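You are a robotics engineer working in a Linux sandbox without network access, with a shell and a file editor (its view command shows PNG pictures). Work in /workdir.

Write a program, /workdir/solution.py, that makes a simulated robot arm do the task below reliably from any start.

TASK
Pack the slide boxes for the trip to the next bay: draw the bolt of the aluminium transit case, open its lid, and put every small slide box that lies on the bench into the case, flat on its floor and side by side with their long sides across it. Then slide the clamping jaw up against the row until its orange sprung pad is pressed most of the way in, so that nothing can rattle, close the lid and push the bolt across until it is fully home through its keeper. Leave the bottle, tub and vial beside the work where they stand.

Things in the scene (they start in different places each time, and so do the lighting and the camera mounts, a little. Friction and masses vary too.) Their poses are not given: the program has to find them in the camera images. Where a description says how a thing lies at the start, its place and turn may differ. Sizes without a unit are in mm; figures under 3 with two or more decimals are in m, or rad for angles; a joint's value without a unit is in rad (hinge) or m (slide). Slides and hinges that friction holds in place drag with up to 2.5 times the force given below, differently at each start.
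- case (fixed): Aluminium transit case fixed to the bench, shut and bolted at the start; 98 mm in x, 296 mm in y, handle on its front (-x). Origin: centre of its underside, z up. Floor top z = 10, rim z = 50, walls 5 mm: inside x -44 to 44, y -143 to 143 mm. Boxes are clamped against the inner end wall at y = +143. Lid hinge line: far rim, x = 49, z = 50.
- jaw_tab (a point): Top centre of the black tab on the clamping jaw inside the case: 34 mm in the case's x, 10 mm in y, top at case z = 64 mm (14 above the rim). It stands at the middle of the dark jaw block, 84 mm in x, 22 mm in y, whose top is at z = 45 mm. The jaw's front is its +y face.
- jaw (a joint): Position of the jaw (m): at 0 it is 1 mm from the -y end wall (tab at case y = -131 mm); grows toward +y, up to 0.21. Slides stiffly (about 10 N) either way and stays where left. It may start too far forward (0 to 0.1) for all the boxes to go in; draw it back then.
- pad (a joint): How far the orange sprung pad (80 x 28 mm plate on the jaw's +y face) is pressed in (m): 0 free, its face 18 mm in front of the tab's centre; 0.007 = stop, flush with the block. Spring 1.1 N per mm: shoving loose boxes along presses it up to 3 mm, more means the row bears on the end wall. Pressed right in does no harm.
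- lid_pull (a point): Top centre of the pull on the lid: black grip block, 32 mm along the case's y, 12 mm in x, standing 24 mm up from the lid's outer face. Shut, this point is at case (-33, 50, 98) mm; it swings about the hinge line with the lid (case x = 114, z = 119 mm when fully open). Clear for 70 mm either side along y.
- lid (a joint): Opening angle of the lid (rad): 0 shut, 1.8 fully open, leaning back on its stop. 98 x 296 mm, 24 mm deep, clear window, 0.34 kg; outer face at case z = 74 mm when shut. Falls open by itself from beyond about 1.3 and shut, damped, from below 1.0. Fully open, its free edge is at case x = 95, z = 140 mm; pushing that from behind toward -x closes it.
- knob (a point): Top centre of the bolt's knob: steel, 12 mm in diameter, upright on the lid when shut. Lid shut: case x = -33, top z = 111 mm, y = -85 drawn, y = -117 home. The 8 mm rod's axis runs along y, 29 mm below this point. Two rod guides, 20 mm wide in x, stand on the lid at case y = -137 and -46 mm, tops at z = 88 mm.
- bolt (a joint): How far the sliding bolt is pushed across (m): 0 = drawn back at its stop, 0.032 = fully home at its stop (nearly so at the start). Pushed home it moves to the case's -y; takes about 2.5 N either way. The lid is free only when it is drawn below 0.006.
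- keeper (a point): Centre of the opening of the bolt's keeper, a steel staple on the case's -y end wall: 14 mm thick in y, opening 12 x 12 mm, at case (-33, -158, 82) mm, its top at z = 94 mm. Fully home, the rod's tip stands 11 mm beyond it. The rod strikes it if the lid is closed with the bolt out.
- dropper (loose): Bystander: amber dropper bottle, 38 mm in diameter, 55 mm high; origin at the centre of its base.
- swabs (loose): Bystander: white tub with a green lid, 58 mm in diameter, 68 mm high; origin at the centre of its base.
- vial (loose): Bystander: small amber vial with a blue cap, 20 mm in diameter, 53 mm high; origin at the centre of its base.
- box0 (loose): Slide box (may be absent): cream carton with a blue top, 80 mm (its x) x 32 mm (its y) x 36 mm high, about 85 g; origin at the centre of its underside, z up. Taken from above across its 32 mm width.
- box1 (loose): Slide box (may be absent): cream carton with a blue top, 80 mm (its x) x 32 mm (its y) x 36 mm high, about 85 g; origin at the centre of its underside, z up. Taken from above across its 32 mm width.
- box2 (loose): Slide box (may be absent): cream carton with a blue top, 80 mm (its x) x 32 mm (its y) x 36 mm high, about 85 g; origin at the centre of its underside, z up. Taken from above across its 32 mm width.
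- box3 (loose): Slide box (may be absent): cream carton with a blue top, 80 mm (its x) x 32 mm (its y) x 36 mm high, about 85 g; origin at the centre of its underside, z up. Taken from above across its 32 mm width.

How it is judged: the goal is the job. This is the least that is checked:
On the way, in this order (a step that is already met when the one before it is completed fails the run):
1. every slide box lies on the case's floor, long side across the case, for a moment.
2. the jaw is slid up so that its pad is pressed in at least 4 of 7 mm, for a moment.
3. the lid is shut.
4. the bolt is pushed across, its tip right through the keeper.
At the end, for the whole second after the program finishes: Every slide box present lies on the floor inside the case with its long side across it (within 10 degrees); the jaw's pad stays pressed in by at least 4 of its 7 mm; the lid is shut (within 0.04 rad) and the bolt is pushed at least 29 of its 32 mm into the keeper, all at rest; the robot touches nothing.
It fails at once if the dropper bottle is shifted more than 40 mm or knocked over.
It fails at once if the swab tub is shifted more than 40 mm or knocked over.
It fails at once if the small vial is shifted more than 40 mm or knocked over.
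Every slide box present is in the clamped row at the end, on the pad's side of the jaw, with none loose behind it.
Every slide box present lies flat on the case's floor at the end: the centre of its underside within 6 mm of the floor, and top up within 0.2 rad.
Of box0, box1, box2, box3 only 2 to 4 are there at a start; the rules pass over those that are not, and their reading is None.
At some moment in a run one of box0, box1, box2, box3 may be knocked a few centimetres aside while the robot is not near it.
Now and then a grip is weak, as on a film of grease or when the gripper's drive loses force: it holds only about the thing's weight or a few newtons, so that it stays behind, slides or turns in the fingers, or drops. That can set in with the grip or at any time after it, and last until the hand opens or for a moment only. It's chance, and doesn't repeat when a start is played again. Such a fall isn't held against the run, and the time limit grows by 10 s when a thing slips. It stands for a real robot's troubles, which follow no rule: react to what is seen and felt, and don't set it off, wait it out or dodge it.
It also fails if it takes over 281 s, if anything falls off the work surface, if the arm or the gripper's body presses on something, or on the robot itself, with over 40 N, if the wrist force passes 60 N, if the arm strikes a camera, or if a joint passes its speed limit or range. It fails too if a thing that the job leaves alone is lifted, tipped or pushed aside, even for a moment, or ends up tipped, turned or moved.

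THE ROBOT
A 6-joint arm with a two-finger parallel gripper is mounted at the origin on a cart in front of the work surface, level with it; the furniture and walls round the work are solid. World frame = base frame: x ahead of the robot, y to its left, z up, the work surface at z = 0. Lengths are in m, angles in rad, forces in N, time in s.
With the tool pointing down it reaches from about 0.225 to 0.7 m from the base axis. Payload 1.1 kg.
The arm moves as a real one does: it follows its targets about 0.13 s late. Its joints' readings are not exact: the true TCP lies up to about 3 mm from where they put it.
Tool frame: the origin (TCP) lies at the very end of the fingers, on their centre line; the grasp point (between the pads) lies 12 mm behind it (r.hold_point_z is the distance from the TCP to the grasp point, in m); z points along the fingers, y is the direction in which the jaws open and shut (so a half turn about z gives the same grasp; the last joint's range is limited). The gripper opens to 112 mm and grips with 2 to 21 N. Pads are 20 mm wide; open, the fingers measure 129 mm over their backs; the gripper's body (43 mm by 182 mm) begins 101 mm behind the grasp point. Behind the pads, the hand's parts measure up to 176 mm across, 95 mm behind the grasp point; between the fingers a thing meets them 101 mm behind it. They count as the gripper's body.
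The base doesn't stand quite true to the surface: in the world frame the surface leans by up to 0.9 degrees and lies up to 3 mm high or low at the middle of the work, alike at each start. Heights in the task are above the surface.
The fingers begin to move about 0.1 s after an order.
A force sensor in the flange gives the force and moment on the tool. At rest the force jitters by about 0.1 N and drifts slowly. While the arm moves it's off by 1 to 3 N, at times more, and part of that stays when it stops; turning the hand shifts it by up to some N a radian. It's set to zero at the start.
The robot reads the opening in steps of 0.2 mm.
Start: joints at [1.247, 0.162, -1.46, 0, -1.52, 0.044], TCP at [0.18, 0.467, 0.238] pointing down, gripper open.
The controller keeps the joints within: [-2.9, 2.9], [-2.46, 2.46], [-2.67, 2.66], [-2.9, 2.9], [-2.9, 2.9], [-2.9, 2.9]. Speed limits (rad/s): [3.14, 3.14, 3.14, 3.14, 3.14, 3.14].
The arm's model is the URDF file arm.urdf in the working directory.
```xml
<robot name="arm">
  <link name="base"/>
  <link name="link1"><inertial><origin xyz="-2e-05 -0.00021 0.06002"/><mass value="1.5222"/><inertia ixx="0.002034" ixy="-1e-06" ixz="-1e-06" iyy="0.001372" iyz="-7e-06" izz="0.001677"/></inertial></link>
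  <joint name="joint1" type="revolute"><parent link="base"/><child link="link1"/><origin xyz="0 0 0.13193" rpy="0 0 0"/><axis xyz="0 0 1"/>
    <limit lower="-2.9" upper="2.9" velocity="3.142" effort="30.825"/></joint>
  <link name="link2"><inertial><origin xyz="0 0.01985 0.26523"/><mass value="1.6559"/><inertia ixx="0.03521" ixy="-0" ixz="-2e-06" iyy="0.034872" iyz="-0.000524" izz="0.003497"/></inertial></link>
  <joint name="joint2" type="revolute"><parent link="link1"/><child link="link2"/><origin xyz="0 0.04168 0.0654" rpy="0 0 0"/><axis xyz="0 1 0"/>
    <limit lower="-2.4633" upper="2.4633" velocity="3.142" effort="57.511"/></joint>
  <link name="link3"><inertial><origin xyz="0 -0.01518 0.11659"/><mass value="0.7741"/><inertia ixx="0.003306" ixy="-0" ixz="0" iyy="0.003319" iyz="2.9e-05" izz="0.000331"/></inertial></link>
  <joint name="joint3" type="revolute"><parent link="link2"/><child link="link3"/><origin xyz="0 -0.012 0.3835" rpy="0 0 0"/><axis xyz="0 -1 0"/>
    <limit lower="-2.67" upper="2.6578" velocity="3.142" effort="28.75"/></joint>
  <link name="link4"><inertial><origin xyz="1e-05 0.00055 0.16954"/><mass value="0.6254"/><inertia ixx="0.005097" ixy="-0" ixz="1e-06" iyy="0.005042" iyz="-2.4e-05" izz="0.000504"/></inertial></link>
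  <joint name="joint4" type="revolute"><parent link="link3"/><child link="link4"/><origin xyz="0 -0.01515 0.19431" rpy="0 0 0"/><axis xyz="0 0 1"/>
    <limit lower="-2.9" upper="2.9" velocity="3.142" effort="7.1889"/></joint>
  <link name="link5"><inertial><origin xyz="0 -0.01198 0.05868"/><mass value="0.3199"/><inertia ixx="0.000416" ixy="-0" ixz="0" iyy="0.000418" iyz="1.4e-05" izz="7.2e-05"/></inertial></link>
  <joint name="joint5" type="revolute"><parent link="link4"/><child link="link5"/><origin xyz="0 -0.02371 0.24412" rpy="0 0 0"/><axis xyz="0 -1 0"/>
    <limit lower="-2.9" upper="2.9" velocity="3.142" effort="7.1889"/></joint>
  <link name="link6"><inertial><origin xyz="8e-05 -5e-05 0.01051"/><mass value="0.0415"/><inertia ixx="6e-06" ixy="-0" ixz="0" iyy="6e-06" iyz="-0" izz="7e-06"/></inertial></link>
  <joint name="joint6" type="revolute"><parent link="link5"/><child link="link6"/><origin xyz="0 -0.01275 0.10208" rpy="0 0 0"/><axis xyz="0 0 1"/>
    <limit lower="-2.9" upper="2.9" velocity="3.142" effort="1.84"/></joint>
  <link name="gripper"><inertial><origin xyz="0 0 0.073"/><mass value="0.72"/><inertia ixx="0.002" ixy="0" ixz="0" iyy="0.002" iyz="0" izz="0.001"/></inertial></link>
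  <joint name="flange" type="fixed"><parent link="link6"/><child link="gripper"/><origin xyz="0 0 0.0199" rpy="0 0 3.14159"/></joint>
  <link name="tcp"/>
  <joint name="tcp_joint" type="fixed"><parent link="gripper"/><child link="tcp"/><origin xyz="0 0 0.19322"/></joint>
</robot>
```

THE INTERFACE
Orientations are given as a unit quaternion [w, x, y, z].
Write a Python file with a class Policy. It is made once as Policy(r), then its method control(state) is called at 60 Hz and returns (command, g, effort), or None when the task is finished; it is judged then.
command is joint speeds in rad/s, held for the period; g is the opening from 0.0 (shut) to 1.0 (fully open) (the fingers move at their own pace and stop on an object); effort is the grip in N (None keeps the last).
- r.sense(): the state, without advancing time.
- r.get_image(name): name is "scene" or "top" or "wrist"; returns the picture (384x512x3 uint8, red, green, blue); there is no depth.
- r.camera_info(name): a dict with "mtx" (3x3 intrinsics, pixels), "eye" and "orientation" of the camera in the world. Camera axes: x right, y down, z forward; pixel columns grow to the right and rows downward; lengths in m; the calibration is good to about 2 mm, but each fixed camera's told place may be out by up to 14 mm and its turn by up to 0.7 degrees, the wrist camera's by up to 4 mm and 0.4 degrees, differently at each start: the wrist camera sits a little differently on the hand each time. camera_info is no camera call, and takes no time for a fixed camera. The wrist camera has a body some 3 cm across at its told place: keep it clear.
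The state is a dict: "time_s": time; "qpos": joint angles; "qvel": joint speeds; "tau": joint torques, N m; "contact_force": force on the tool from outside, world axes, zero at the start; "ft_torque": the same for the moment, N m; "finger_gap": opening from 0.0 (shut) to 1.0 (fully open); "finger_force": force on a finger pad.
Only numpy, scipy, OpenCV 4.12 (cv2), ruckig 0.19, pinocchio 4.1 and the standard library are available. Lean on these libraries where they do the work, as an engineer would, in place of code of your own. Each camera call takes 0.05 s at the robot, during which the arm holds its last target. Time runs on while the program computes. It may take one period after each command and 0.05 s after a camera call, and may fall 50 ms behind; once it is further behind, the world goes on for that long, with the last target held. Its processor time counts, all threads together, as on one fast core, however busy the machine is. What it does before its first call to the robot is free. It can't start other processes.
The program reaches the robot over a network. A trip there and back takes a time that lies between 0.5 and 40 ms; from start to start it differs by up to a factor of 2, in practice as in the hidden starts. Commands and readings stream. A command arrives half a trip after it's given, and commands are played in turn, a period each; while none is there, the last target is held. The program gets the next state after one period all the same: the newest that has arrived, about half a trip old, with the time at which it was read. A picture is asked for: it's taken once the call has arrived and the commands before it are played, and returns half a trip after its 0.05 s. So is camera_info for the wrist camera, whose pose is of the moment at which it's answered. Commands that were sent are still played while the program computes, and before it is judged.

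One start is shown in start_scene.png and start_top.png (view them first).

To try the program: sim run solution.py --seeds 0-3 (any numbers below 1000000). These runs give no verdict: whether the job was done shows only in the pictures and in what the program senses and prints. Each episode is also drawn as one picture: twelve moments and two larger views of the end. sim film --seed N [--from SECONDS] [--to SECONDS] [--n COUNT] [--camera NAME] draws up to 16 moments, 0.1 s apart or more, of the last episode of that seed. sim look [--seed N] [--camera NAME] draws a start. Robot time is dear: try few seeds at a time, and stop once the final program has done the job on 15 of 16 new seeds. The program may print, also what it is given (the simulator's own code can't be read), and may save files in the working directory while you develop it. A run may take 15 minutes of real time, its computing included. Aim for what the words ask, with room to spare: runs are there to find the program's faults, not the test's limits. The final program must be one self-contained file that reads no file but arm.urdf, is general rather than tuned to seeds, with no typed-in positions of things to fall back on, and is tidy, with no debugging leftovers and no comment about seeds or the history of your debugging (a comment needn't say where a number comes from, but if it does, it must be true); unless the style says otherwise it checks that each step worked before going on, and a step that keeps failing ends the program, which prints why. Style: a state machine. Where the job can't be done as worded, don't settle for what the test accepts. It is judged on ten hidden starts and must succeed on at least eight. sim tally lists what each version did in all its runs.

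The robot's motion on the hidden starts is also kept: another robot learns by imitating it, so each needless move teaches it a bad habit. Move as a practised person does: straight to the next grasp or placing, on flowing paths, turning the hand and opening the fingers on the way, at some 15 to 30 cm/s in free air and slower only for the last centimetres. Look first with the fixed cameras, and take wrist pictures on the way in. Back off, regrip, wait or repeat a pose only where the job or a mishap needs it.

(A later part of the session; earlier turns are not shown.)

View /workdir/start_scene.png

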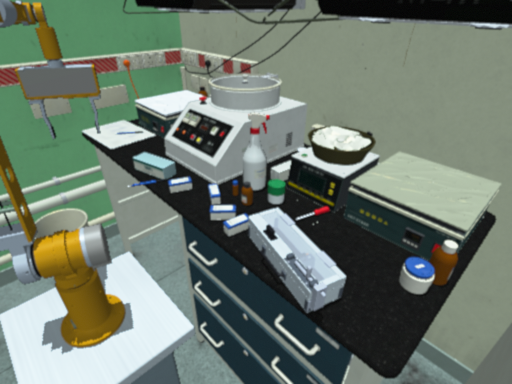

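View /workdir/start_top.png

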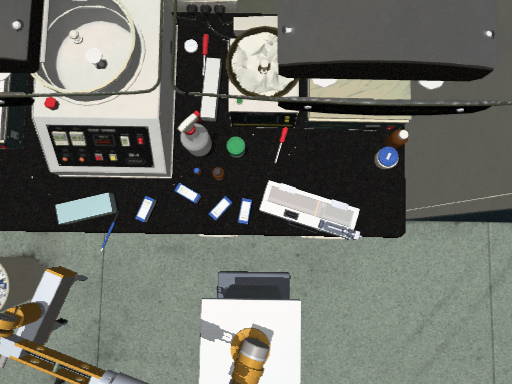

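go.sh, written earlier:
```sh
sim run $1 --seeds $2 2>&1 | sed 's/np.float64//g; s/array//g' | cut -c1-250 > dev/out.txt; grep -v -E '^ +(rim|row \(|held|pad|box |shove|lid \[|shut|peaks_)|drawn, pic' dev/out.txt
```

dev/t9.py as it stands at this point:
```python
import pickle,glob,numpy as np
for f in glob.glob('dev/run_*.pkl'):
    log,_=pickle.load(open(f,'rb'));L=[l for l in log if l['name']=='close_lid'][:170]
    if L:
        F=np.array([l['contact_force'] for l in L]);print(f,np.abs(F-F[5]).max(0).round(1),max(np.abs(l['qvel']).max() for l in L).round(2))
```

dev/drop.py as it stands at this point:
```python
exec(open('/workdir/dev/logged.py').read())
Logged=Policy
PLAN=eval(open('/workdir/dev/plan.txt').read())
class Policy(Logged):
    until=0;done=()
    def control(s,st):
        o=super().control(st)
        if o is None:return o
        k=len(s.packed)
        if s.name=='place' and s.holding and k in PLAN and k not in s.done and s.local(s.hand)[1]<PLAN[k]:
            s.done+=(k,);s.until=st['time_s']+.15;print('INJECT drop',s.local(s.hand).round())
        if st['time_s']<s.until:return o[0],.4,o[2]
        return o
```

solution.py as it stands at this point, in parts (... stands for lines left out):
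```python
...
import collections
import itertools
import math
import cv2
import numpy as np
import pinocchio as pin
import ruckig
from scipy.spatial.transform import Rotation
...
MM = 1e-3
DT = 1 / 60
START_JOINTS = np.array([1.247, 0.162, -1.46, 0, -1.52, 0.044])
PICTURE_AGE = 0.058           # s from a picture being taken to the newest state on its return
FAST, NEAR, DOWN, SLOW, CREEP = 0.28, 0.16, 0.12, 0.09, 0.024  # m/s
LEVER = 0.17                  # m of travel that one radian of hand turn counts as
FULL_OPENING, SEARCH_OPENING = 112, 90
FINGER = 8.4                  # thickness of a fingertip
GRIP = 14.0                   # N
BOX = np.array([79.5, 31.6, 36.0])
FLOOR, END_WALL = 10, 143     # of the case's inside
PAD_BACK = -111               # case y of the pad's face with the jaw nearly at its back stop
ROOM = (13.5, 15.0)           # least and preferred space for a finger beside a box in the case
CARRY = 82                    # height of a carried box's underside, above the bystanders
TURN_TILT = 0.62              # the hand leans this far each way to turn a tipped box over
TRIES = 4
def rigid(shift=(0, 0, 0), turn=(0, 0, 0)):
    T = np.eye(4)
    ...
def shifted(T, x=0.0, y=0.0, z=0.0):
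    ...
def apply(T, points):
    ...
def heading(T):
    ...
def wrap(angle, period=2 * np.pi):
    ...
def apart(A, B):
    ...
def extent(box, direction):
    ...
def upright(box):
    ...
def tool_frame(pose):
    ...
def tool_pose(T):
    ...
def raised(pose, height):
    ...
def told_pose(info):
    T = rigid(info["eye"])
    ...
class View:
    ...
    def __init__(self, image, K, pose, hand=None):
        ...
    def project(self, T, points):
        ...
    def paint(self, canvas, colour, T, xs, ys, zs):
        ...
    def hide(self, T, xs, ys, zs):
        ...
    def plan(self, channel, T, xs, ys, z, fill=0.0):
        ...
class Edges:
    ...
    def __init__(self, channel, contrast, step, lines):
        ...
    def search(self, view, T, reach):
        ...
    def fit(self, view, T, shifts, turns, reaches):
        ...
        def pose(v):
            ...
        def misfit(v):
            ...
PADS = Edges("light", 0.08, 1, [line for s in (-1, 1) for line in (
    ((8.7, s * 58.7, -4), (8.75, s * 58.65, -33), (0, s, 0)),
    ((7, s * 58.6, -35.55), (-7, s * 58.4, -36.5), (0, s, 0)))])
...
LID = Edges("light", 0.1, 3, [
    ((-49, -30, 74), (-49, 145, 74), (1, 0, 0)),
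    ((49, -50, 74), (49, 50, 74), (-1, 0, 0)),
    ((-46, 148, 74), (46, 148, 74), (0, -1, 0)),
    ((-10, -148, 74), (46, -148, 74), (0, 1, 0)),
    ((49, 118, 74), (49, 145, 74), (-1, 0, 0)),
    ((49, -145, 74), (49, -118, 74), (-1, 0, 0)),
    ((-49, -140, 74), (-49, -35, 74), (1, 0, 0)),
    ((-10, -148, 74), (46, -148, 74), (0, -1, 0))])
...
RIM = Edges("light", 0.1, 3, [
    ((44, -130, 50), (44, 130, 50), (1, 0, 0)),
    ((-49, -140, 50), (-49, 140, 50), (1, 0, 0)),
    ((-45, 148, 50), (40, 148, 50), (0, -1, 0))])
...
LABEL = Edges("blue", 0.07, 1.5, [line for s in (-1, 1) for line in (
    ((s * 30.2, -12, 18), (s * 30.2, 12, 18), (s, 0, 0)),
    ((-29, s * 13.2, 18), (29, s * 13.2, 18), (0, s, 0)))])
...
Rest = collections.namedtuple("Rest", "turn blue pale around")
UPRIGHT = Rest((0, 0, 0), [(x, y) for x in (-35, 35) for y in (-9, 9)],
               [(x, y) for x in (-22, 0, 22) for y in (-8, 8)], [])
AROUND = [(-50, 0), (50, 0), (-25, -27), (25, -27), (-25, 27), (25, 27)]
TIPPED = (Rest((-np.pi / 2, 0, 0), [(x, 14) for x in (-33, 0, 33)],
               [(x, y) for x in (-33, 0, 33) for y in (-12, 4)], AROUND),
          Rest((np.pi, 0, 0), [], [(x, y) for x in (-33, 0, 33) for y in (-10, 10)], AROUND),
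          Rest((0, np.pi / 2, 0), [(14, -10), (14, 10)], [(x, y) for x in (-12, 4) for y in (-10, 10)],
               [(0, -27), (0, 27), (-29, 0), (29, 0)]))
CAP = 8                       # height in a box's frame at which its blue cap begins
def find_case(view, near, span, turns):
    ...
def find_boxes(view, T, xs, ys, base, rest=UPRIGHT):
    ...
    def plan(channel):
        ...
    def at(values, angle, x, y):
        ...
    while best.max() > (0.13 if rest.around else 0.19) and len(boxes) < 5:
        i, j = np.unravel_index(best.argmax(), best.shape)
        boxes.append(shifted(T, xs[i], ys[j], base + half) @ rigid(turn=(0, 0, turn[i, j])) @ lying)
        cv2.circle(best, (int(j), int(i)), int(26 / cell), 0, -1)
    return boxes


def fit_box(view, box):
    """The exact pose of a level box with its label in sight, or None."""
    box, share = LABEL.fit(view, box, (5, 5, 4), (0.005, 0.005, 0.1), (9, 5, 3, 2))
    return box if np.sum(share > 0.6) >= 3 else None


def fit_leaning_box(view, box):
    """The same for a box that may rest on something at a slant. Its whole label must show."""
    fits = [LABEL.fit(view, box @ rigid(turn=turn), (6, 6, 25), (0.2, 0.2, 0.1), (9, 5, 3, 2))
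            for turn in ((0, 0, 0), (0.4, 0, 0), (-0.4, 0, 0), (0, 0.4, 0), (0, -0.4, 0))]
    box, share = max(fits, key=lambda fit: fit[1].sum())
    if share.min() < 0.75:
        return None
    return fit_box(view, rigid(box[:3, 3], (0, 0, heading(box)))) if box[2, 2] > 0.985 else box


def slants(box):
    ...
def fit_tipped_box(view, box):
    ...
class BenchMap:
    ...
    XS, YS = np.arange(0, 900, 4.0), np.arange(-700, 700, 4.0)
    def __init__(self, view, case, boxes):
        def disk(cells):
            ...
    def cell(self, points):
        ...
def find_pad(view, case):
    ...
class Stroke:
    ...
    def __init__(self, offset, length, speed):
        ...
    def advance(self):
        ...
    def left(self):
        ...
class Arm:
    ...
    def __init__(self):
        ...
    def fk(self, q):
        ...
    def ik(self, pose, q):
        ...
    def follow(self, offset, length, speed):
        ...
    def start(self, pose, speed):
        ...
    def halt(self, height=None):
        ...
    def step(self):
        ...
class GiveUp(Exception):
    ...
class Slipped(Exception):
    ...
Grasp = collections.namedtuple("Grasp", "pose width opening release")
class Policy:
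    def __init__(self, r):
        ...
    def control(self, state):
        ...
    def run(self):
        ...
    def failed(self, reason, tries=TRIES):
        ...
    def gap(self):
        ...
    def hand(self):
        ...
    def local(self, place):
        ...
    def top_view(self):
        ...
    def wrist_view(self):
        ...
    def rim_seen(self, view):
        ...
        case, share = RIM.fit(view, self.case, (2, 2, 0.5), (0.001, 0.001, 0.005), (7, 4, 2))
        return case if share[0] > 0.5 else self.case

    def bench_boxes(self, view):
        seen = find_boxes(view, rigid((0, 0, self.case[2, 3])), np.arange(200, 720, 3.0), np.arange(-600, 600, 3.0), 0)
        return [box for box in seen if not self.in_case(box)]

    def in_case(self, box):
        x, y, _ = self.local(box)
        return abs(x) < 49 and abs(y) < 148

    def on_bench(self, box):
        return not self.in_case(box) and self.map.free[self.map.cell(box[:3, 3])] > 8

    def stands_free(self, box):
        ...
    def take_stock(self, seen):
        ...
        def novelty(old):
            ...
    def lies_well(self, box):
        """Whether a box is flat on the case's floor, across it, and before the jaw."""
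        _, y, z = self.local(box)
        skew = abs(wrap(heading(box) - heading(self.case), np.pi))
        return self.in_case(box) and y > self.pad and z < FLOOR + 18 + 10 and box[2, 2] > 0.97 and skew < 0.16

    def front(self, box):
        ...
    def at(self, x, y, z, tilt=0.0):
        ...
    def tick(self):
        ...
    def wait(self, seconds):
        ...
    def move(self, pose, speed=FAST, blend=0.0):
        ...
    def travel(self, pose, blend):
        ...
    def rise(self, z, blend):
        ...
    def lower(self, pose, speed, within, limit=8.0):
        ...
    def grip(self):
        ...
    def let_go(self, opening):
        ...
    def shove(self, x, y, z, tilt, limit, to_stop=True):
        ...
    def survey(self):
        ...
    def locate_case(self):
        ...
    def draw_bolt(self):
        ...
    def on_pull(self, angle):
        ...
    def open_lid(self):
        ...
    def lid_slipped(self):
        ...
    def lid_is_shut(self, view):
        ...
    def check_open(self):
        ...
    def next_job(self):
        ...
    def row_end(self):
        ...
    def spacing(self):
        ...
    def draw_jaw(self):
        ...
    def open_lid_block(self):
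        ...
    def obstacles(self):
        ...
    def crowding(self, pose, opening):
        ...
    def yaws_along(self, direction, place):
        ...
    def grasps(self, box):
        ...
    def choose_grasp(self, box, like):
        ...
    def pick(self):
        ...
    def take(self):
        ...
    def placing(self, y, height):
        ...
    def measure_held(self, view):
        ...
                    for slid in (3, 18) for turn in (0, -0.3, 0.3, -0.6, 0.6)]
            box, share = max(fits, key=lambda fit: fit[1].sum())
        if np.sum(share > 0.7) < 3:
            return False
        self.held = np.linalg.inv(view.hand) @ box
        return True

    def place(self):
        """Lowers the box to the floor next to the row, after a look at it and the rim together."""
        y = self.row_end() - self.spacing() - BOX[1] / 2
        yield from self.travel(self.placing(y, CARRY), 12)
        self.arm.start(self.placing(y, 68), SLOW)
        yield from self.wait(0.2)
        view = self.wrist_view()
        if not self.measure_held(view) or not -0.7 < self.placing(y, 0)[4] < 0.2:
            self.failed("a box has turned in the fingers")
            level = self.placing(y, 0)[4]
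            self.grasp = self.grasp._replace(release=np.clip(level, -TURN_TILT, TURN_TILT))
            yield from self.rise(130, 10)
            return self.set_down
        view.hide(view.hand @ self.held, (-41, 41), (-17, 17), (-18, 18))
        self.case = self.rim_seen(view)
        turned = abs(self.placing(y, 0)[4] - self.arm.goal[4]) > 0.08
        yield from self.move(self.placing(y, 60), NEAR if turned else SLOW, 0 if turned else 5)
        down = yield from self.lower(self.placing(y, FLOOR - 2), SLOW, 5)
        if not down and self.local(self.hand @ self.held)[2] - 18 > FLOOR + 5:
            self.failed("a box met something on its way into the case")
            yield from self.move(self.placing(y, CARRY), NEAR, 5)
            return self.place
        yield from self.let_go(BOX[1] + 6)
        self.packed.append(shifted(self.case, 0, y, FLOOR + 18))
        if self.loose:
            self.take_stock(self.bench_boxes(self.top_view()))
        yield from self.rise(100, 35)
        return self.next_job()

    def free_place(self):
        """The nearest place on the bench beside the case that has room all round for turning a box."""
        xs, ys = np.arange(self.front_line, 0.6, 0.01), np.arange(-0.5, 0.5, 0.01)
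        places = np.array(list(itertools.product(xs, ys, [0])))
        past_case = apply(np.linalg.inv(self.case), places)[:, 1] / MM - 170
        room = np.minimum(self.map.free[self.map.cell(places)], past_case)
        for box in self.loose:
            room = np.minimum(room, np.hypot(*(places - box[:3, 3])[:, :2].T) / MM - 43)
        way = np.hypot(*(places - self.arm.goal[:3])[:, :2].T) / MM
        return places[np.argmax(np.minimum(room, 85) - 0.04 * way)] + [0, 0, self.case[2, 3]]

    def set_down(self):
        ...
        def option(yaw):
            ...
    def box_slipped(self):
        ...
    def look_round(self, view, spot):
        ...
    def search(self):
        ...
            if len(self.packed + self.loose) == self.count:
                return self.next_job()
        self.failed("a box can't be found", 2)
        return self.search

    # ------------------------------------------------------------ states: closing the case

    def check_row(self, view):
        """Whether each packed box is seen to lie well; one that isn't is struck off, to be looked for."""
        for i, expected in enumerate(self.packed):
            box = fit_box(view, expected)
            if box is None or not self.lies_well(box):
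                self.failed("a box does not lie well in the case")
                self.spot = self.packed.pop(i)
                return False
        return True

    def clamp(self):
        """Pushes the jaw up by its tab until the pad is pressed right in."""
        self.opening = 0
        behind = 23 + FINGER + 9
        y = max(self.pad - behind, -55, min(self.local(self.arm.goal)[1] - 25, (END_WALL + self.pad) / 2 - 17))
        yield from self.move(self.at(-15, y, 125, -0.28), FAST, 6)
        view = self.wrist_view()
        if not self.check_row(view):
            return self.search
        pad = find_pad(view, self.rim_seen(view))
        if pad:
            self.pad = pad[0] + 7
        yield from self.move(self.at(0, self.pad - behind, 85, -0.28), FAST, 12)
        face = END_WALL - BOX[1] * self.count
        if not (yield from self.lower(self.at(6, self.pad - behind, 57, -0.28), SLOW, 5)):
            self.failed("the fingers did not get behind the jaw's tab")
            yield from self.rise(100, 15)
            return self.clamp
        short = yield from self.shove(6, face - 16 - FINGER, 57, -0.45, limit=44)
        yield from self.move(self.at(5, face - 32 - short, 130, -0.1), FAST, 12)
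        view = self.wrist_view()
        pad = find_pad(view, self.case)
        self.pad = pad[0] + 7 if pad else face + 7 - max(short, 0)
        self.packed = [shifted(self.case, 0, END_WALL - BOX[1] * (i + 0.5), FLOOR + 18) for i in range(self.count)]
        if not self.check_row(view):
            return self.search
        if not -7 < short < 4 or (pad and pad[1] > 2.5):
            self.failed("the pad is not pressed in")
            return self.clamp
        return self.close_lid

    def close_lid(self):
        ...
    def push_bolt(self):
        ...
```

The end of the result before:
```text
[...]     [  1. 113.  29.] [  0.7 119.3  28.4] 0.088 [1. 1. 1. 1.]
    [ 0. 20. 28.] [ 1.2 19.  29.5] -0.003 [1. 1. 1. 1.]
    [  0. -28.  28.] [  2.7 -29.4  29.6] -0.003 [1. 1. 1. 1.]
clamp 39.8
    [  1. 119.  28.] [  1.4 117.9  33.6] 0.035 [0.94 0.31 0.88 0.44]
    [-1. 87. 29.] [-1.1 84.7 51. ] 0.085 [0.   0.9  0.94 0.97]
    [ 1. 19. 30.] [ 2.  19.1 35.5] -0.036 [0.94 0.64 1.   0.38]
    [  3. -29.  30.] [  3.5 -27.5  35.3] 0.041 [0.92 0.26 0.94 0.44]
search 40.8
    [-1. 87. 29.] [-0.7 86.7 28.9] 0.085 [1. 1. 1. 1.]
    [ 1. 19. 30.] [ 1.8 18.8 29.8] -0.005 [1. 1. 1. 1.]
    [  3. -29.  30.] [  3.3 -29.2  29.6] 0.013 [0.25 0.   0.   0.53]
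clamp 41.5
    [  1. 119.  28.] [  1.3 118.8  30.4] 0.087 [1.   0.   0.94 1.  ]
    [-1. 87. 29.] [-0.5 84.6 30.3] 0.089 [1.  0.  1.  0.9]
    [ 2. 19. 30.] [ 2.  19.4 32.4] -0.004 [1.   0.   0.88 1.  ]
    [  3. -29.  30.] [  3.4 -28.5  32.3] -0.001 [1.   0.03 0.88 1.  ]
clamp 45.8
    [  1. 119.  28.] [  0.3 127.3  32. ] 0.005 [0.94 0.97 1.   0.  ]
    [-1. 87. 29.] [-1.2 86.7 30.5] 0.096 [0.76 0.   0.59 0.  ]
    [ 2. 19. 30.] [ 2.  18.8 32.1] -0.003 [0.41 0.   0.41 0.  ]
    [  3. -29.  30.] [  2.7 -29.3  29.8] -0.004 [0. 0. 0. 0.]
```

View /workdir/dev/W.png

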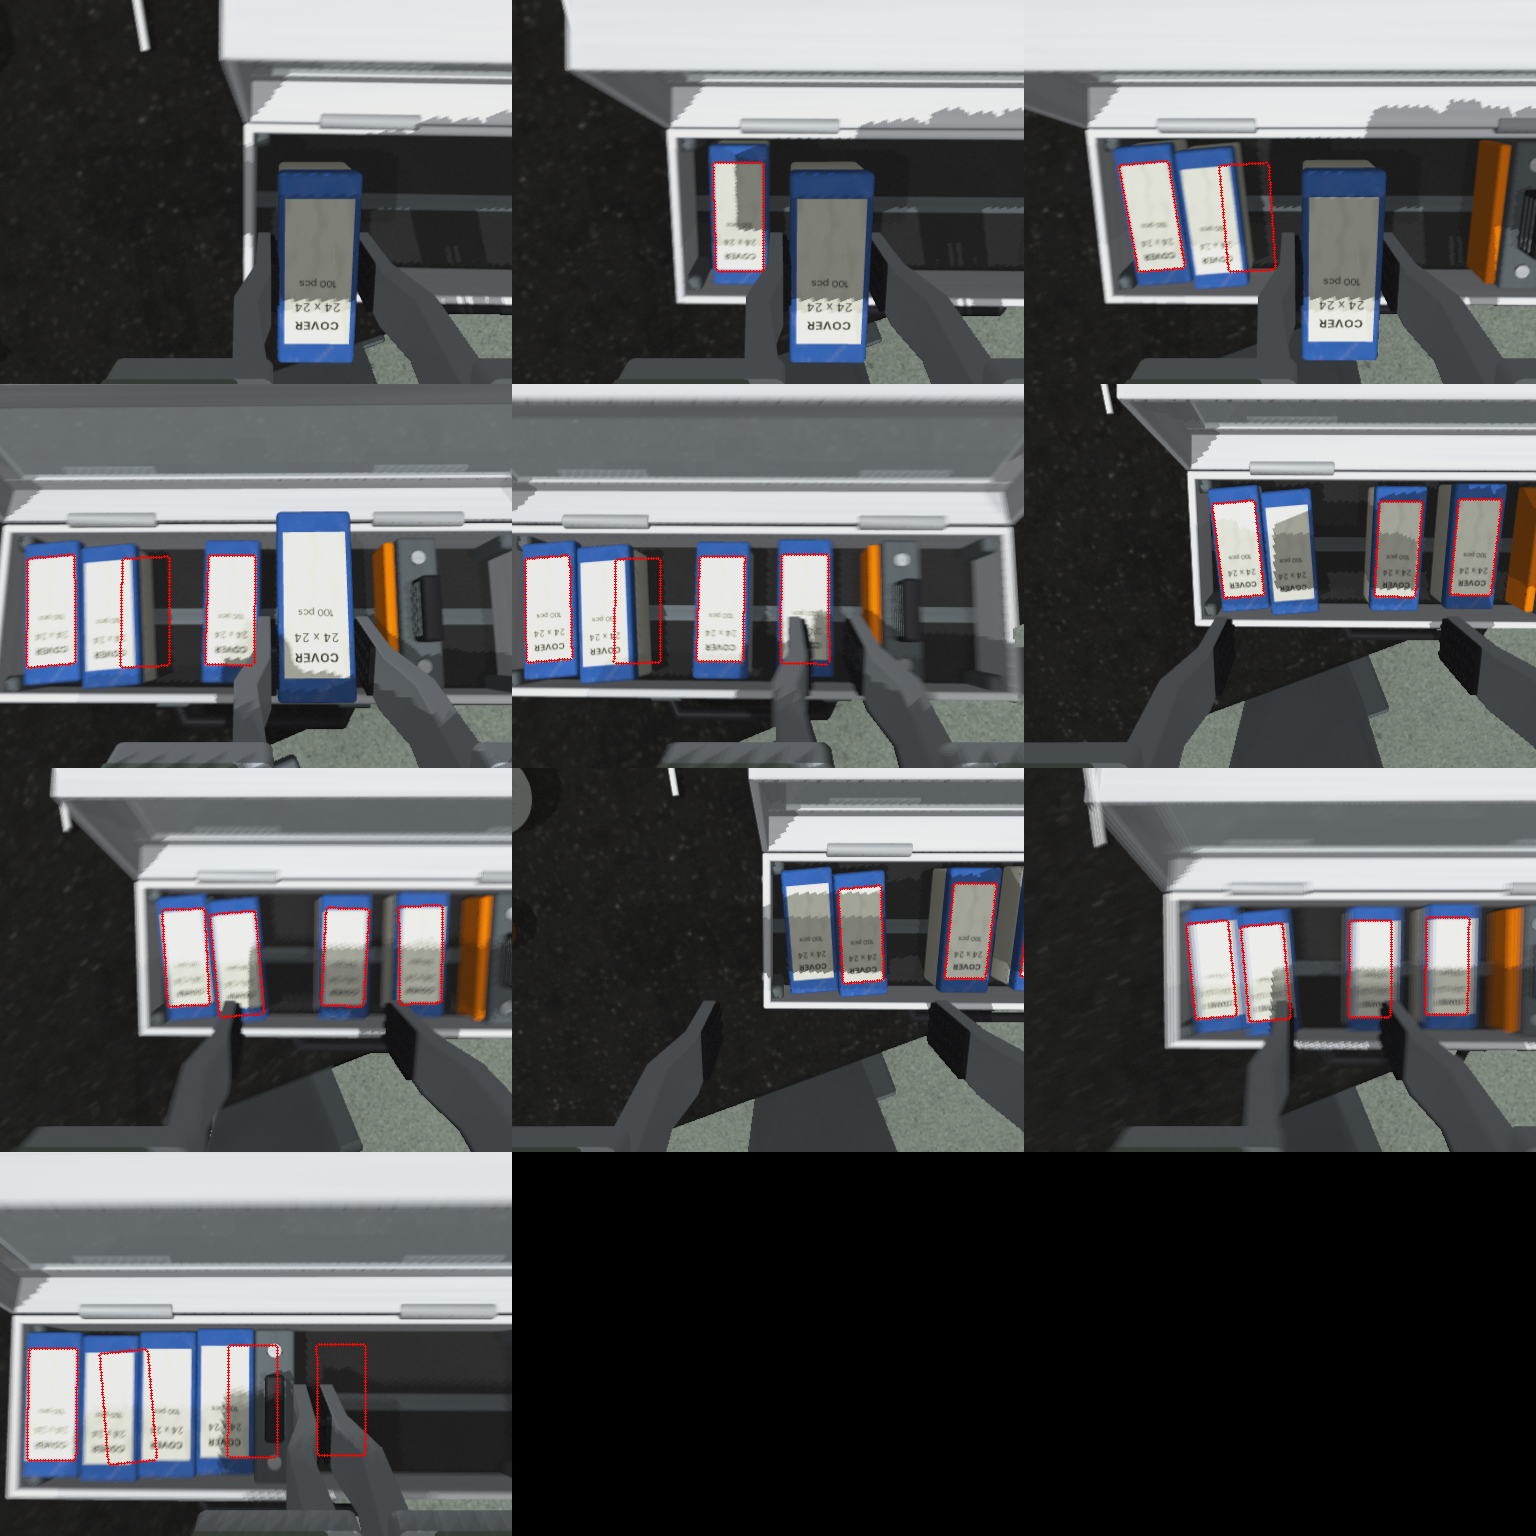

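```bash
cd /workdir && cp solution.py dev/solution_v11.py && cat > dev/edit12.py <<'EOF'
exec(open('dev/ed.py').read())
between("def fit_box(","def fit_leaning_box",'''def fit_box(view, box, doubt=4):
    """The exact pose of a level box with its label in sight, or None. Its height is known to doubt mm."""
    box, share = LABEL.fit(view, box, (5, 5, doubt), (0.005, 0.005, 0.1), (9, 5, 3, 2))
    return box if np.sum(share > 0.6) >= 3 else None


''')
rep('''    def in_case(self, box):
''','''    def row_seen(self, view):
        """The boxes that this picture shows on the case's floor, from the end wall on."""
        found = find_boxes(view, self.case, np.arange(-50, 51, 2.0), np.arange(-170, 170, 2.0), FLOOR)
        row = []
        for box in [fit_box(view, rough, 0.3) for rough in found + self.packed] + found:
            if box is not None and self.in_case(box) and all(apart(box, other) > 22 for other in row):
                row.append(box)
        return sorted(row, key=self.front, reverse=True)

    def in_case(self, box):
''')
rep('''"""Whether a box is flat on the case's floor, across it, and before the jaw."""''',
    '''"""Whether a box is flat on the case's floor before the jaw, and square enough for the jaw to align it."""''')
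rep("box[2, 2] > 0.97 and skew < 0.16","box[2, 2] > 0.97 and skew < 0.3")
between("    def place(self):","        turned = abs(",'''    def place(self):
        """Lowers the box to the floor next to the row, after a look at it, the rim and the row together."""
        y = self.row_end() - max(self.spacing(), ROOM[0]) - BOX[1] / 2
        yield from self.travel(self.placing(y, CARRY), 12)
        self.arm.start(self.placing(y, 68), SLOW)
        yield from self.wait(0.2)
        view = self.wrist_view()
        if not self.measure_held(view) or not -0.7 < self.placing(y, 0)[4] < 0.2:
            self.failed("a box has turned in the fingers")
            return self.take_back
        self.hide_held(view)
        self.case = self.rim_seen(view)
        space = min(map(self.front, self.row_seen(view)), default=END_WALL) - y - BOX[1] / 2
        if not FINGER + 1.5 < space < ROOM[1] + BOX[1]:
            return self.row_moved
''')
rep('''    def place(self):
''','''    def hide_held(self, view):
        view.hide(view.hand @ self.held, (-41, 41), (-17, 17), (-18, 18))

    def place(self):
''')
rep('''    def free_place(self):
''','''    def row_moved(self):
        """Draws the held box aside for a clear view of the row's end, and goes on if there is still room."""
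        self.failed("the row's end is not where it was left")
        yield from self.move(self.placing(self.row_end() - 80, CARRY + 15), NEAR)
        yield from self.wait(0.15)
        view = self.wrist_view()
        self.hide_held(view)
        last = [box for box in self.row_seen(view)[-1:]
                if self.lies_well(box) and self.front(box) < self.row_end() + BOX[1] + 5]
        self.packed[-1:] = last
        return self.place if last and self.row_end() - self.pad >= BOX[1] + 2 * ROOM[0] else self.take_back

    def take_back(self):
        """Lifts the held box away from the case, to be set down level."""
        self.grasp = self.grasp._replace(release=np.clip(self.placing(0, 0)[4], -TURN_TILT, TURN_TILT))
        yield from self.rise(130, 10)
        return self.set_down

    def free_place(self):
''')
between("    def check_row(","    def clamp(",'''    def check_row(self, view):
        """Whether all the boxes are seen to lie well; any that isn't is struck off, to be looked for."""
        self.packed = [box for box in self.row_seen(view) if self.lies_well(box)]
        if len(self.packed) >= self.count:
            return True
        self.failed("a box does not lie well in the case", 6)
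        self.spot = shifted(self.case, 0, 55)
        return False

''')
save()
EOF
python3 dev/edit12.py; cat > dev/t12.py <<'EOF'
import pickle,glob,numpy as np,os,sys,time
exec(open('solution.py').read())
P=Policy(None)
for f in sorted(glob.glob('dev/run_*.pkl'),key=os.path.getmtime)[-11:]:
    log,pics=pickle.load(open(f,'rb'));print(f)
    for p in pics:
        if p['name'] in('place','clamp') and p['cam']=='wrist' and 'pad' in p and 'hidden' in p:
            v=View(p['im'],p['K'],p['pose'],p['shot']);v.hidden=p['hidden'].copy()
            P.case,P.packed,P.pad,P.held=p['case'],p['packed'],p['pad'],p['held']
            if p['name']=='place': P.measure_held(v);P.hide_held(v);P.case=P.rim_seen(v)
            elif abs(P.local(p['shot'])[0]+15)>8 and P.local(p['shot'])[0]>-5: P.packed=[shifted(P.case,0,END_WALL-BOX[1]*(i+.5),28) for i in range(len(P.packed))]
            t=time.process_time();row=P.row_seen(v);t=time.process_time()-t
            d=min(map(P.front,row),default=143)-P.row_end()
            print('  ',p['name'],round(p['t'],1),len(P.packed),len(row),'d',round(d,1),[(round(P.local(b)[1]),round(wrap(heading(b)-heading(P.case),np.pi),2),int(P.lies_well(b))) for b in row],round(t*1e3))
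EOF
python3 dev/t12.py
```

```text
dev/run_35341.pkl
   place 15.4 0 0 d 0 [] 3
   place 20.7 1 1 d 0.0 [(113, 0.0, 1)] 8
   place 26.6 2 2 d 0.3 [(113, 0.01, 1), (66, 0.0, 1)] 13
   place 33.6 3 3 d 0.6 [(113, 0.01, 1), (66, 0.0, 1), (20, 0.0, 1)] 18
   clamp 35.3 4 4 d -59.9 [(112, 0.0, 1), (65, -0.0, 1), (19, -0.0, 1), (-28, 0.0, 1)] 23
   clamp 39.1 4 4 d 0.0 [(126, 0.01, 1), (95, 0.01, 1), (64, 0.0, 1), (33, 0.0, 1)] 21
dev/run_36307.pkl
   place 17.8 0 0 d 0 [] 3
   place 23.9 1 1 d 0.1 [(112, 0.0, 1)] 6
   place 38.2 1 1 d 0.2 [(112, -0.0, 1)] 9
   place 67.3 2 2 d 0.6 [(112, -0.0, 1), (66, -0.0, 1)] 13
dev/run_37066.pkl
   place 12.8 0 0 d 0 [] 3
   place 23.5 0 0 d 0 [] 3
   place 29.5 1 1 d -0.4 [(112, -0.0, 1)] 6
   place 41.7 1 1 d -0.3 [(112, -0.0, 1)] 6
   place 71.3 2 2 d -0.2 [(112, 0.0, 1), (65, -0.0, 1)] 14
   place 97.1 2 3 d 0.5 [(113, 0.0, 1), (65, 0.0, 1), (19, -0.0, 1)] 17
   place 101.5 3 2 d -0.4 [(19, -0.0, 1), (-28, -0.01, 1)] 16
dev/run_34365.pkl
   place 13.5 0 0 d 0 [] 3
   place 19.7 1 1 d 0.4 [(112, 0.0, 1)] 8
   place 26.9 2 2 d 0.2 [(113, 0.01, 1), (66, 0.0, 1)] 13
   clamp 28.5 3 3 d -0.6 [(112, 0.01, 1), (66, 0.0, 1), (18, 0.0, 1)] 19
   clamp 33.3 3 3 d 0.2 [(127, 0.01, 1), (96, 0.0, 1), (64, 0.0, 1)] 19
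dev/run_37392.pkl
   place 13.0 0 0 d 0 [] 3
   place 18.7 1 1 d 0.1 [(114, -0.0, 1)] 6
   place 25.1 2 2 d 0.2 [(114, -0.0, 1), (68, 0.0, 1)] 14
   place 32.4 3 3 d 0.3 [(115, -0.0, 1), (69, 0.0, 1), (24, -0.0, 1)] 18
   clamp 34.2 4 4 d -0.7 [(115, -0.0, 1), (68, 0.0, 1), (24, -0.0, 1), (-23, -0.0, 1)] 21
   clamp 37.9 4 4 d 1.4 [(128, 0.0, 1), (97, 0.0, 1), (65, 0.0, 1), (34, 0.0, 1)] 21
dev/run_36501.pkl
   place 15.0 0 0 d 0 [] 3
   place 20.3 1 1 d -0.0 [(112, -0.0, 1)] 6
   place 26.7 2 2 d -0.1 [(112, 0.0, 1), (66, 0.0, 1)] 13
   place 35.2 3 3 d 0.0 [(113, 0.01, 1), (66, 0.0, 1), (19, 0.0, 1)] 19
   clamp 37.0 4 3 d 46.3 [(113, 0.01, 1), (66, 0.01, 1), (19, 0.0, 1)] 21
   clamp 38.4 4 4 d -0.8 [(112, 0.01, 1), (66, 0.0, 1), (19, 0.0, 1), (-28, 0.0, 1)] 24
   clamp 42.3 4 3 d 1.1 [(129, -0.02, 1), (66, 0.0, 1), (34, 0.0, 1)] 22
dev/run_34018.pkl
   place 18.1 0 0 d 0 [] 3
   place 24.3 1 1 d -0.0 [(113, -0.0, 1)] 8
   place 32.6 2 2 d -0.4 [(113, 0.0, 1), (65, 0.0, 1)] 13
   place 40.5 3 3 d -0.2 [(113, 0.0, 1), (66, 0.01, 1), (19, 0.0, 1)] 18
   clamp 42.3 4 4 d -0.7 [(113, 0.0, 1), (65, 0.0, 1), (19, 0.0, 1), (-28, 0.0, 1)] 20
   clamp 46.4 4 4 d 0.9 [(127, 0.01, 1), (96, 0.01, 1), (65, 0.01, 1), (34, 0.0, 1)] 21
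dev/run_34752.pkl
   place 13.0 0 0 d 0 [] 3
   place 18.5 1 1 d 0.4 [(113, -0.0, 1)] 9
   place 25.5 2 2 d -2.0 [(113, 0.0, 1), (63, 0.01, 1)] 14
   clamp 27.3 3 3 d 0.6 [(113, -0.0, 1), (63, 0.01, 1), (20, -0.0, 1)] 19
   clamp 31.4 3 3 d -0.1 [(126, 0.0, 1), (95, 0.0, 1), (64, 0.0, 1)] 19
dev/run_34779.pkl
   place 13.2 0 0 d 0 [] 3
   place 19.4 1 1 d -5.3 [(107, 0.0, 1)] 6
   place 26.8 2 2 d 0.1 [(108, -0.01, 1), (66, 0.0, 1)] 13
   clamp 28.6 3 3 d -0.2 [(108, -0.01, 1), (66, 0.0, 1), (19, 0.0, 1)] 15
   clamp 33.0 3 3 d 0.3 [(127, 0.0, 1), (96, 0.0, 1), (64, 0.0, 1)] 18
dev/run_37001.pkl
   place 16.9 0 0 d 0 [] 3
   place 24.5 1 1 d 0.6 [(126, -0.04, 1)] 9
   place 43.6 1 1 d 0.0 [(126, -0.04, 1)] 9
   clamp 45.5 2 2 d -0.1 [(126, -0.04, 1), (78, -0.0, 1)] 13
   clamp 51.0 2 2 d 0.3 [(128, 0.0, 1), (96, 0.0, 1)] 14
dev/run_36063.pkl
   place 16.3 0 0 d 0 [] 3
   place 22.1 1 1 d -1.0 [(112, -0.01, 1)] 9
   place 28.7 2 2 d 16.4 [(118, 0.09, 1), (86, 0.09, 1)] 14
   place 36.6 3 3 d 0.1 [(119, 0.09, 1), (87, 0.1, 1), (20, -0.0, 1)] 16
   clamp 38.2 4 3 d 45.9 [(119, 0.09, 1), (87, 0.08, 1), (19, -0.01, 1)] 21
   clamp 39.8 4 4 d -7.5 [(118, 0.13, 1), (86, -0.13, 1), (16, 0.0, 1), (-32, 0.13, 1)] 24
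   clamp 41.5 4 4 d 0.1 [(116, 0.09, 1), (85, 0.09, 1), (19, -0.0, 1), (-29, -0.0, 1)] 23
   clamp 45.8 4 3 d 2.0 [(114, 0.0, 1), (66, -0.0, 1), (35, -0.0, 1)] 21
```

```bash
cd /workdir && cat > dev/edit13.py <<'EOF'
exec(open('dev/ed.py').read())
between("def fit_box(","def fit_leaning_box",'''def fit_box(view, box):
    """The exact pose of a level box with its label in sight, or None."""
    box, share = LABEL.fit(view, box, (5, 5, 4), (0.005, 0.005, 0.1), (9, 5, 3, 2))
    return box if np.sum(share > 0.6) >= 3 else None


''')
rep('''        for box in [fit_box(view, rough, 0.3) for rough in found + self.packed] + found:
            if box is not None and self.in_case(box) and all(apart(box, other) > 22 for other in row):
                row.append(box)
''','''        for box in [fit_box(view, rough) for rough in self.packed + found] + found:
            if box is not None and self.in_case(box) and all(apart(box, other) > 22 for other in row):
                row.append(shifted(box, z=FLOOR + 18 - self.local(box)[2]))
''')
save()
EOF
python3 dev/edit13.py; python3 dev/t12.py | grep -v ' 0 0 d 0 '
```

```text
dev/run_35341.pkl
   place 20.7 1 1 d 0.1 [(113, 0.0, 1)] 8
   place 26.6 2 2 d 0.3 [(113, 0.01, 1), (66, 0.0, 1)] 13
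   place 33.6 3 3 d 0.5 [(113, 0.01, 1), (66, 0.0, 1), (20, 0.0, 1)] 18
   clamp 35.3 4 4 d -60.1 [(113, 0.0, 1), (66, 0.0, 1), (19, -0.0, 1), (-28, 0.0, 1)] 23
   clamp 39.1 4 4 d 0.2 [(128, 0.01, 1), (96, 0.01, 1), (64, 0.0, 1), (33, 0.0, 1)] 21
dev/run_36307.pkl
   place 23.9 1 1 d 0.0 [(112, 0.0, 1)] 6
   place 38.2 1 1 d 0.2 [(112, -0.0, 1)] 8
   place 67.3 2 2 d 0.6 [(112, -0.0, 1), (66, -0.0, 1)] 15
dev/run_37066.pkl
   place 29.5 1 1 d -1.0 [(112, 0.0, 1)] 6
   place 41.7 1 1 d -0.5 [(112, -0.0, 1)] 6
   place 71.3 2 2 d -0.3 [(112, 0.0, 1), (65, -0.0, 1)] 13
   place 97.1 2 3 d 0.3 [(112, 0.0, 1), (65, 0.0, 1), (19, 0.0, 1)] 15
   place 101.5 3 2 d -0.6 [(18, -0.0, 1), (-29, -0.01, 1)] 16
dev/run_34365.pkl
   place 19.7 1 1 d 0.3 [(112, 0.0, 1)] 8
   place 26.9 2 2 d 0.2 [(112, 0.01, 1), (66, 0.0, 1)] 13
   clamp 28.5 3 3 d -0.6 [(112, 0.01, 1), (65, 0.0, 1), (18, 0.0, 1)] 18
   clamp 33.3 3 3 d 0.3 [(127, 0.01, 1), (96, 0.0, 1), (64, 0.0, 1)] 18
dev/run_37392.pkl
   place 18.7 1 1 d 0.3 [(114, -0.0, 1)] 6
   place 25.1 2 2 d 0.3 [(115, 0.0, 1), (68, 0.0, 1)] 14
   place 32.4 3 3 d 0.4 [(116, 0.0, 1), (69, 0.0, 1), (24, 0.0, 1)] 18
   clamp 34.2 4 4 d -0.7 [(115, -0.0, 1), (69, 0.0, 1), (24, -0.0, 1), (-23, -0.0, 1)] 20
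   clamp 37.9 4 4 d 1.4 [(129, 0.0, 1), (97, 0.0, 1), (66, 0.0, 1), (34, 0.0, 1)] 20
dev/run_36501.pkl
   place 20.3 1 1 d -0.1 [(112, -0.0, 1)] 6
   place 26.7 2 2 d -0.3 [(112, 0.0, 1), (66, 0.0, 1)] 13
   place 35.2 3 3 d -0.2 [(112, 0.0, 1), (66, 0.0, 1), (19, 0.0, 1)] 18
   clamp 37.0 4 4 d -0.5 [(111, 0.01, 1), (65, 0.01, 1), (18, 0.0, 1), (-28, 0.0, 1)] 20
   clamp 38.4 4 4 d -0.8 [(111, 0.01, 1), (65, 0.0, 1), (18, 0.0, 1), (-28, 0.0, 1)] 22
   clamp 42.3 4 4 d 0.7 [(127, -0.01, 1), (96, 0.0, 1), (65, 0.0, 1), (33, 0.0, 1)] 20
dev/run_34018.pkl
   place 24.3 1 1 d 0.1 [(113, 0.0, 1)] 8
   place 32.6 2 2 d -0.3 [(114, 0.0, 1), (66, 0.0, 1)] 13
   place 40.5 3 3 d -0.2 [(114, 0.0, 1), (66, 0.01, 1), (19, 0.0, 1)] 18
   clamp 42.3 4 4 d -0.7 [(114, 0.0, 1), (65, 0.0, 1), (19, 0.0, 1), (-28, 0.0, 1)] 20
   clamp 46.4 4 4 d 1.1 [(129, 0.01, 1), (97, 0.01, 1), (65, 0.0, 1), (34, 0.0, 1)] 20
dev/run_34752.pkl
   place 18.5 1 1 d 0.5 [(113, 0.0, 1)] 8
   place 25.5 2 2 d -2.1 [(113, 0.0, 1), (63, 0.01, 1)] 13
   clamp 27.3 3 3 d 0.5 [(114, -0.0, 1), (64, 0.01, 1), (20, -0.0, 1)] 19
   clamp 31.4 3 3 d 0.0 [(127, 0.01, 1), (96, 0.0, 1), (64, 0.0, 1)] 19
dev/run_34779.pkl
   place 19.4 1 1 d -5.2 [(107, 0.0, 1)] 6
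   place 26.8 2 2 d 0.0 [(109, -0.01, 1), (66, 0.01, 1)] 14
   clamp 28.6 3 3 d -0.2 [(109, -0.01, 1), (66, 0.0, 1), (19, 0.0, 1)] 16
   clamp 33.0 3 3 d 0.5 [(128, 0.0, 1), (96, 0.0, 1), (65, 0.0, 1)] 18
dev/run_37001.pkl
   place 24.5 1 1 d 0.7 [(126, -0.03, 1)] 8
   place 43.6 1 1 d 0.2 [(126, -0.04, 1)] 8
   clamp 45.5 2 2 d -0.0 [(126, -0.04, 1), (78, -0.0, 1)] 14
   clamp 51.0 2 2 d 0.4 [(128, 0.0, 1), (96, 0.0, 1)] 14
dev/run_36063.pkl
   place 22.1 1 1 d -1.1 [(111, -0.0, 1)] 9
   place 28.7 2 2 d 16.0 [(118, 0.09, 1), (86, 0.09, 1)] 13
   place 36.6 3 3 d -0.7 [(118, 0.09, 1), (86, 0.09, 1), (19, -0.01, 1)] 16
   clamp 38.2 4 4 d -1.9 [(119, 0.09, 1), (86, 0.09, 1), (18, -0.0, 1), (-29, -0.0, 1)] 21
   clamp 39.8 4 4 d 0.2 [(117, 0.09, 1), (85, 0.09, 1), (19, -0.04, 1), (-29, -0.01, 1)] 24
   clamp 41.5 4 4 d 0.9 [(119, 0.09, 1), (85, 0.09, 1), (19, -0.0, 1), (-28, -0.0, 1)] 23
   clamp 45.8 4 4 d 1.6 [(129, -0.01, 1), (96, -0.01, 1), (65, -0.0, 1), (34, -0.0, 1)] 20
```

```bash
cd /workdir && cat > dev/edit14.py <<'EOF'
exec(open('dev/ed.py').read())
rep('''        if not FINGER + 1.5 < space < ROOM[1] + BOX[1]:
            return self.row_moved
''','''        if not FINGER < space < ROOM[1] + BOX[1]:
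            return self.row_moved
        y -= max(0.0, ROOM[0] - space) / 2
''')
save()
EOF
python3 dev/edit14.py; cat > dev/shift.py <<'EOF'
exec(open('/workdir/dev/logged.py').read())
Logged=Policy
class Policy(Logged):
    done=()
    def placing(s,y,h):
        k=len(s.packed)
        if h<=60 and h>0 and k in (0,2) and k not in s.done:
            if h<20: s.done+=(k,);print('INJECT shift',k)
            p=super().placing(y-(24 if k==0 else 30),h);p[3]+=0 if k==0 else .1
            return p
        return super().placing(y,h)
EOF
sh dev/go.sh dev/shift.py 303
```

```text
seed 303: ran (71.13 s, 0.15 s of it while the program computed)
  peaks (forces smoothed over 0.04 s; joint_speed as a share of its limit): {'wrist_N': 27.91, 'joint_speed': 0.66}
  printed:
       0.0 s  survey
       0.0 s  locate_case
       3.2 s  draw_bolt
       6.0 s  open_lid
       9.3 s  check_open
       9.8 s  draw_jaw
      12.6 s  pick
      14.3 s  take
      15.6 s  place
    INJECT shift 0
      18.2 s  pick
      19.6 s  take
      20.9 s  place
      22.2 s  row_moved
              the row's end is not where it was left
      23.0 s  place
      25.0 s  draw_jaw
      27.5 s  pick
      30.0 s  take
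      31.2 s  place
    INJECT shift 2
      34.9 s  pick
      37.4 s  take
      38.7 s  place
      41.1 s  row_moved
              the row's end is not where it was left
      41.9 s  take_back
      42.1 s  set_down
              a box has to be set down and taken anew
      45.3 s  search
      46.4 s  pick
      48.1 s  take
      49.6 s  place
      51.6 s  pick
      53.1 s  take
      54.4 s  place
      54.4 s  box_slipped
              a box slipped from the fingers
      54.6 s  search
      55.3 s  pick
      56.0 s  take
      57.2 s  place
      60.0 s  clamp
      64.5 s  close_lid
      67.2 s  push_bolt
    Done: the boxes are clamped and the case is shut and bolted.
    tag 36700
1 run
```

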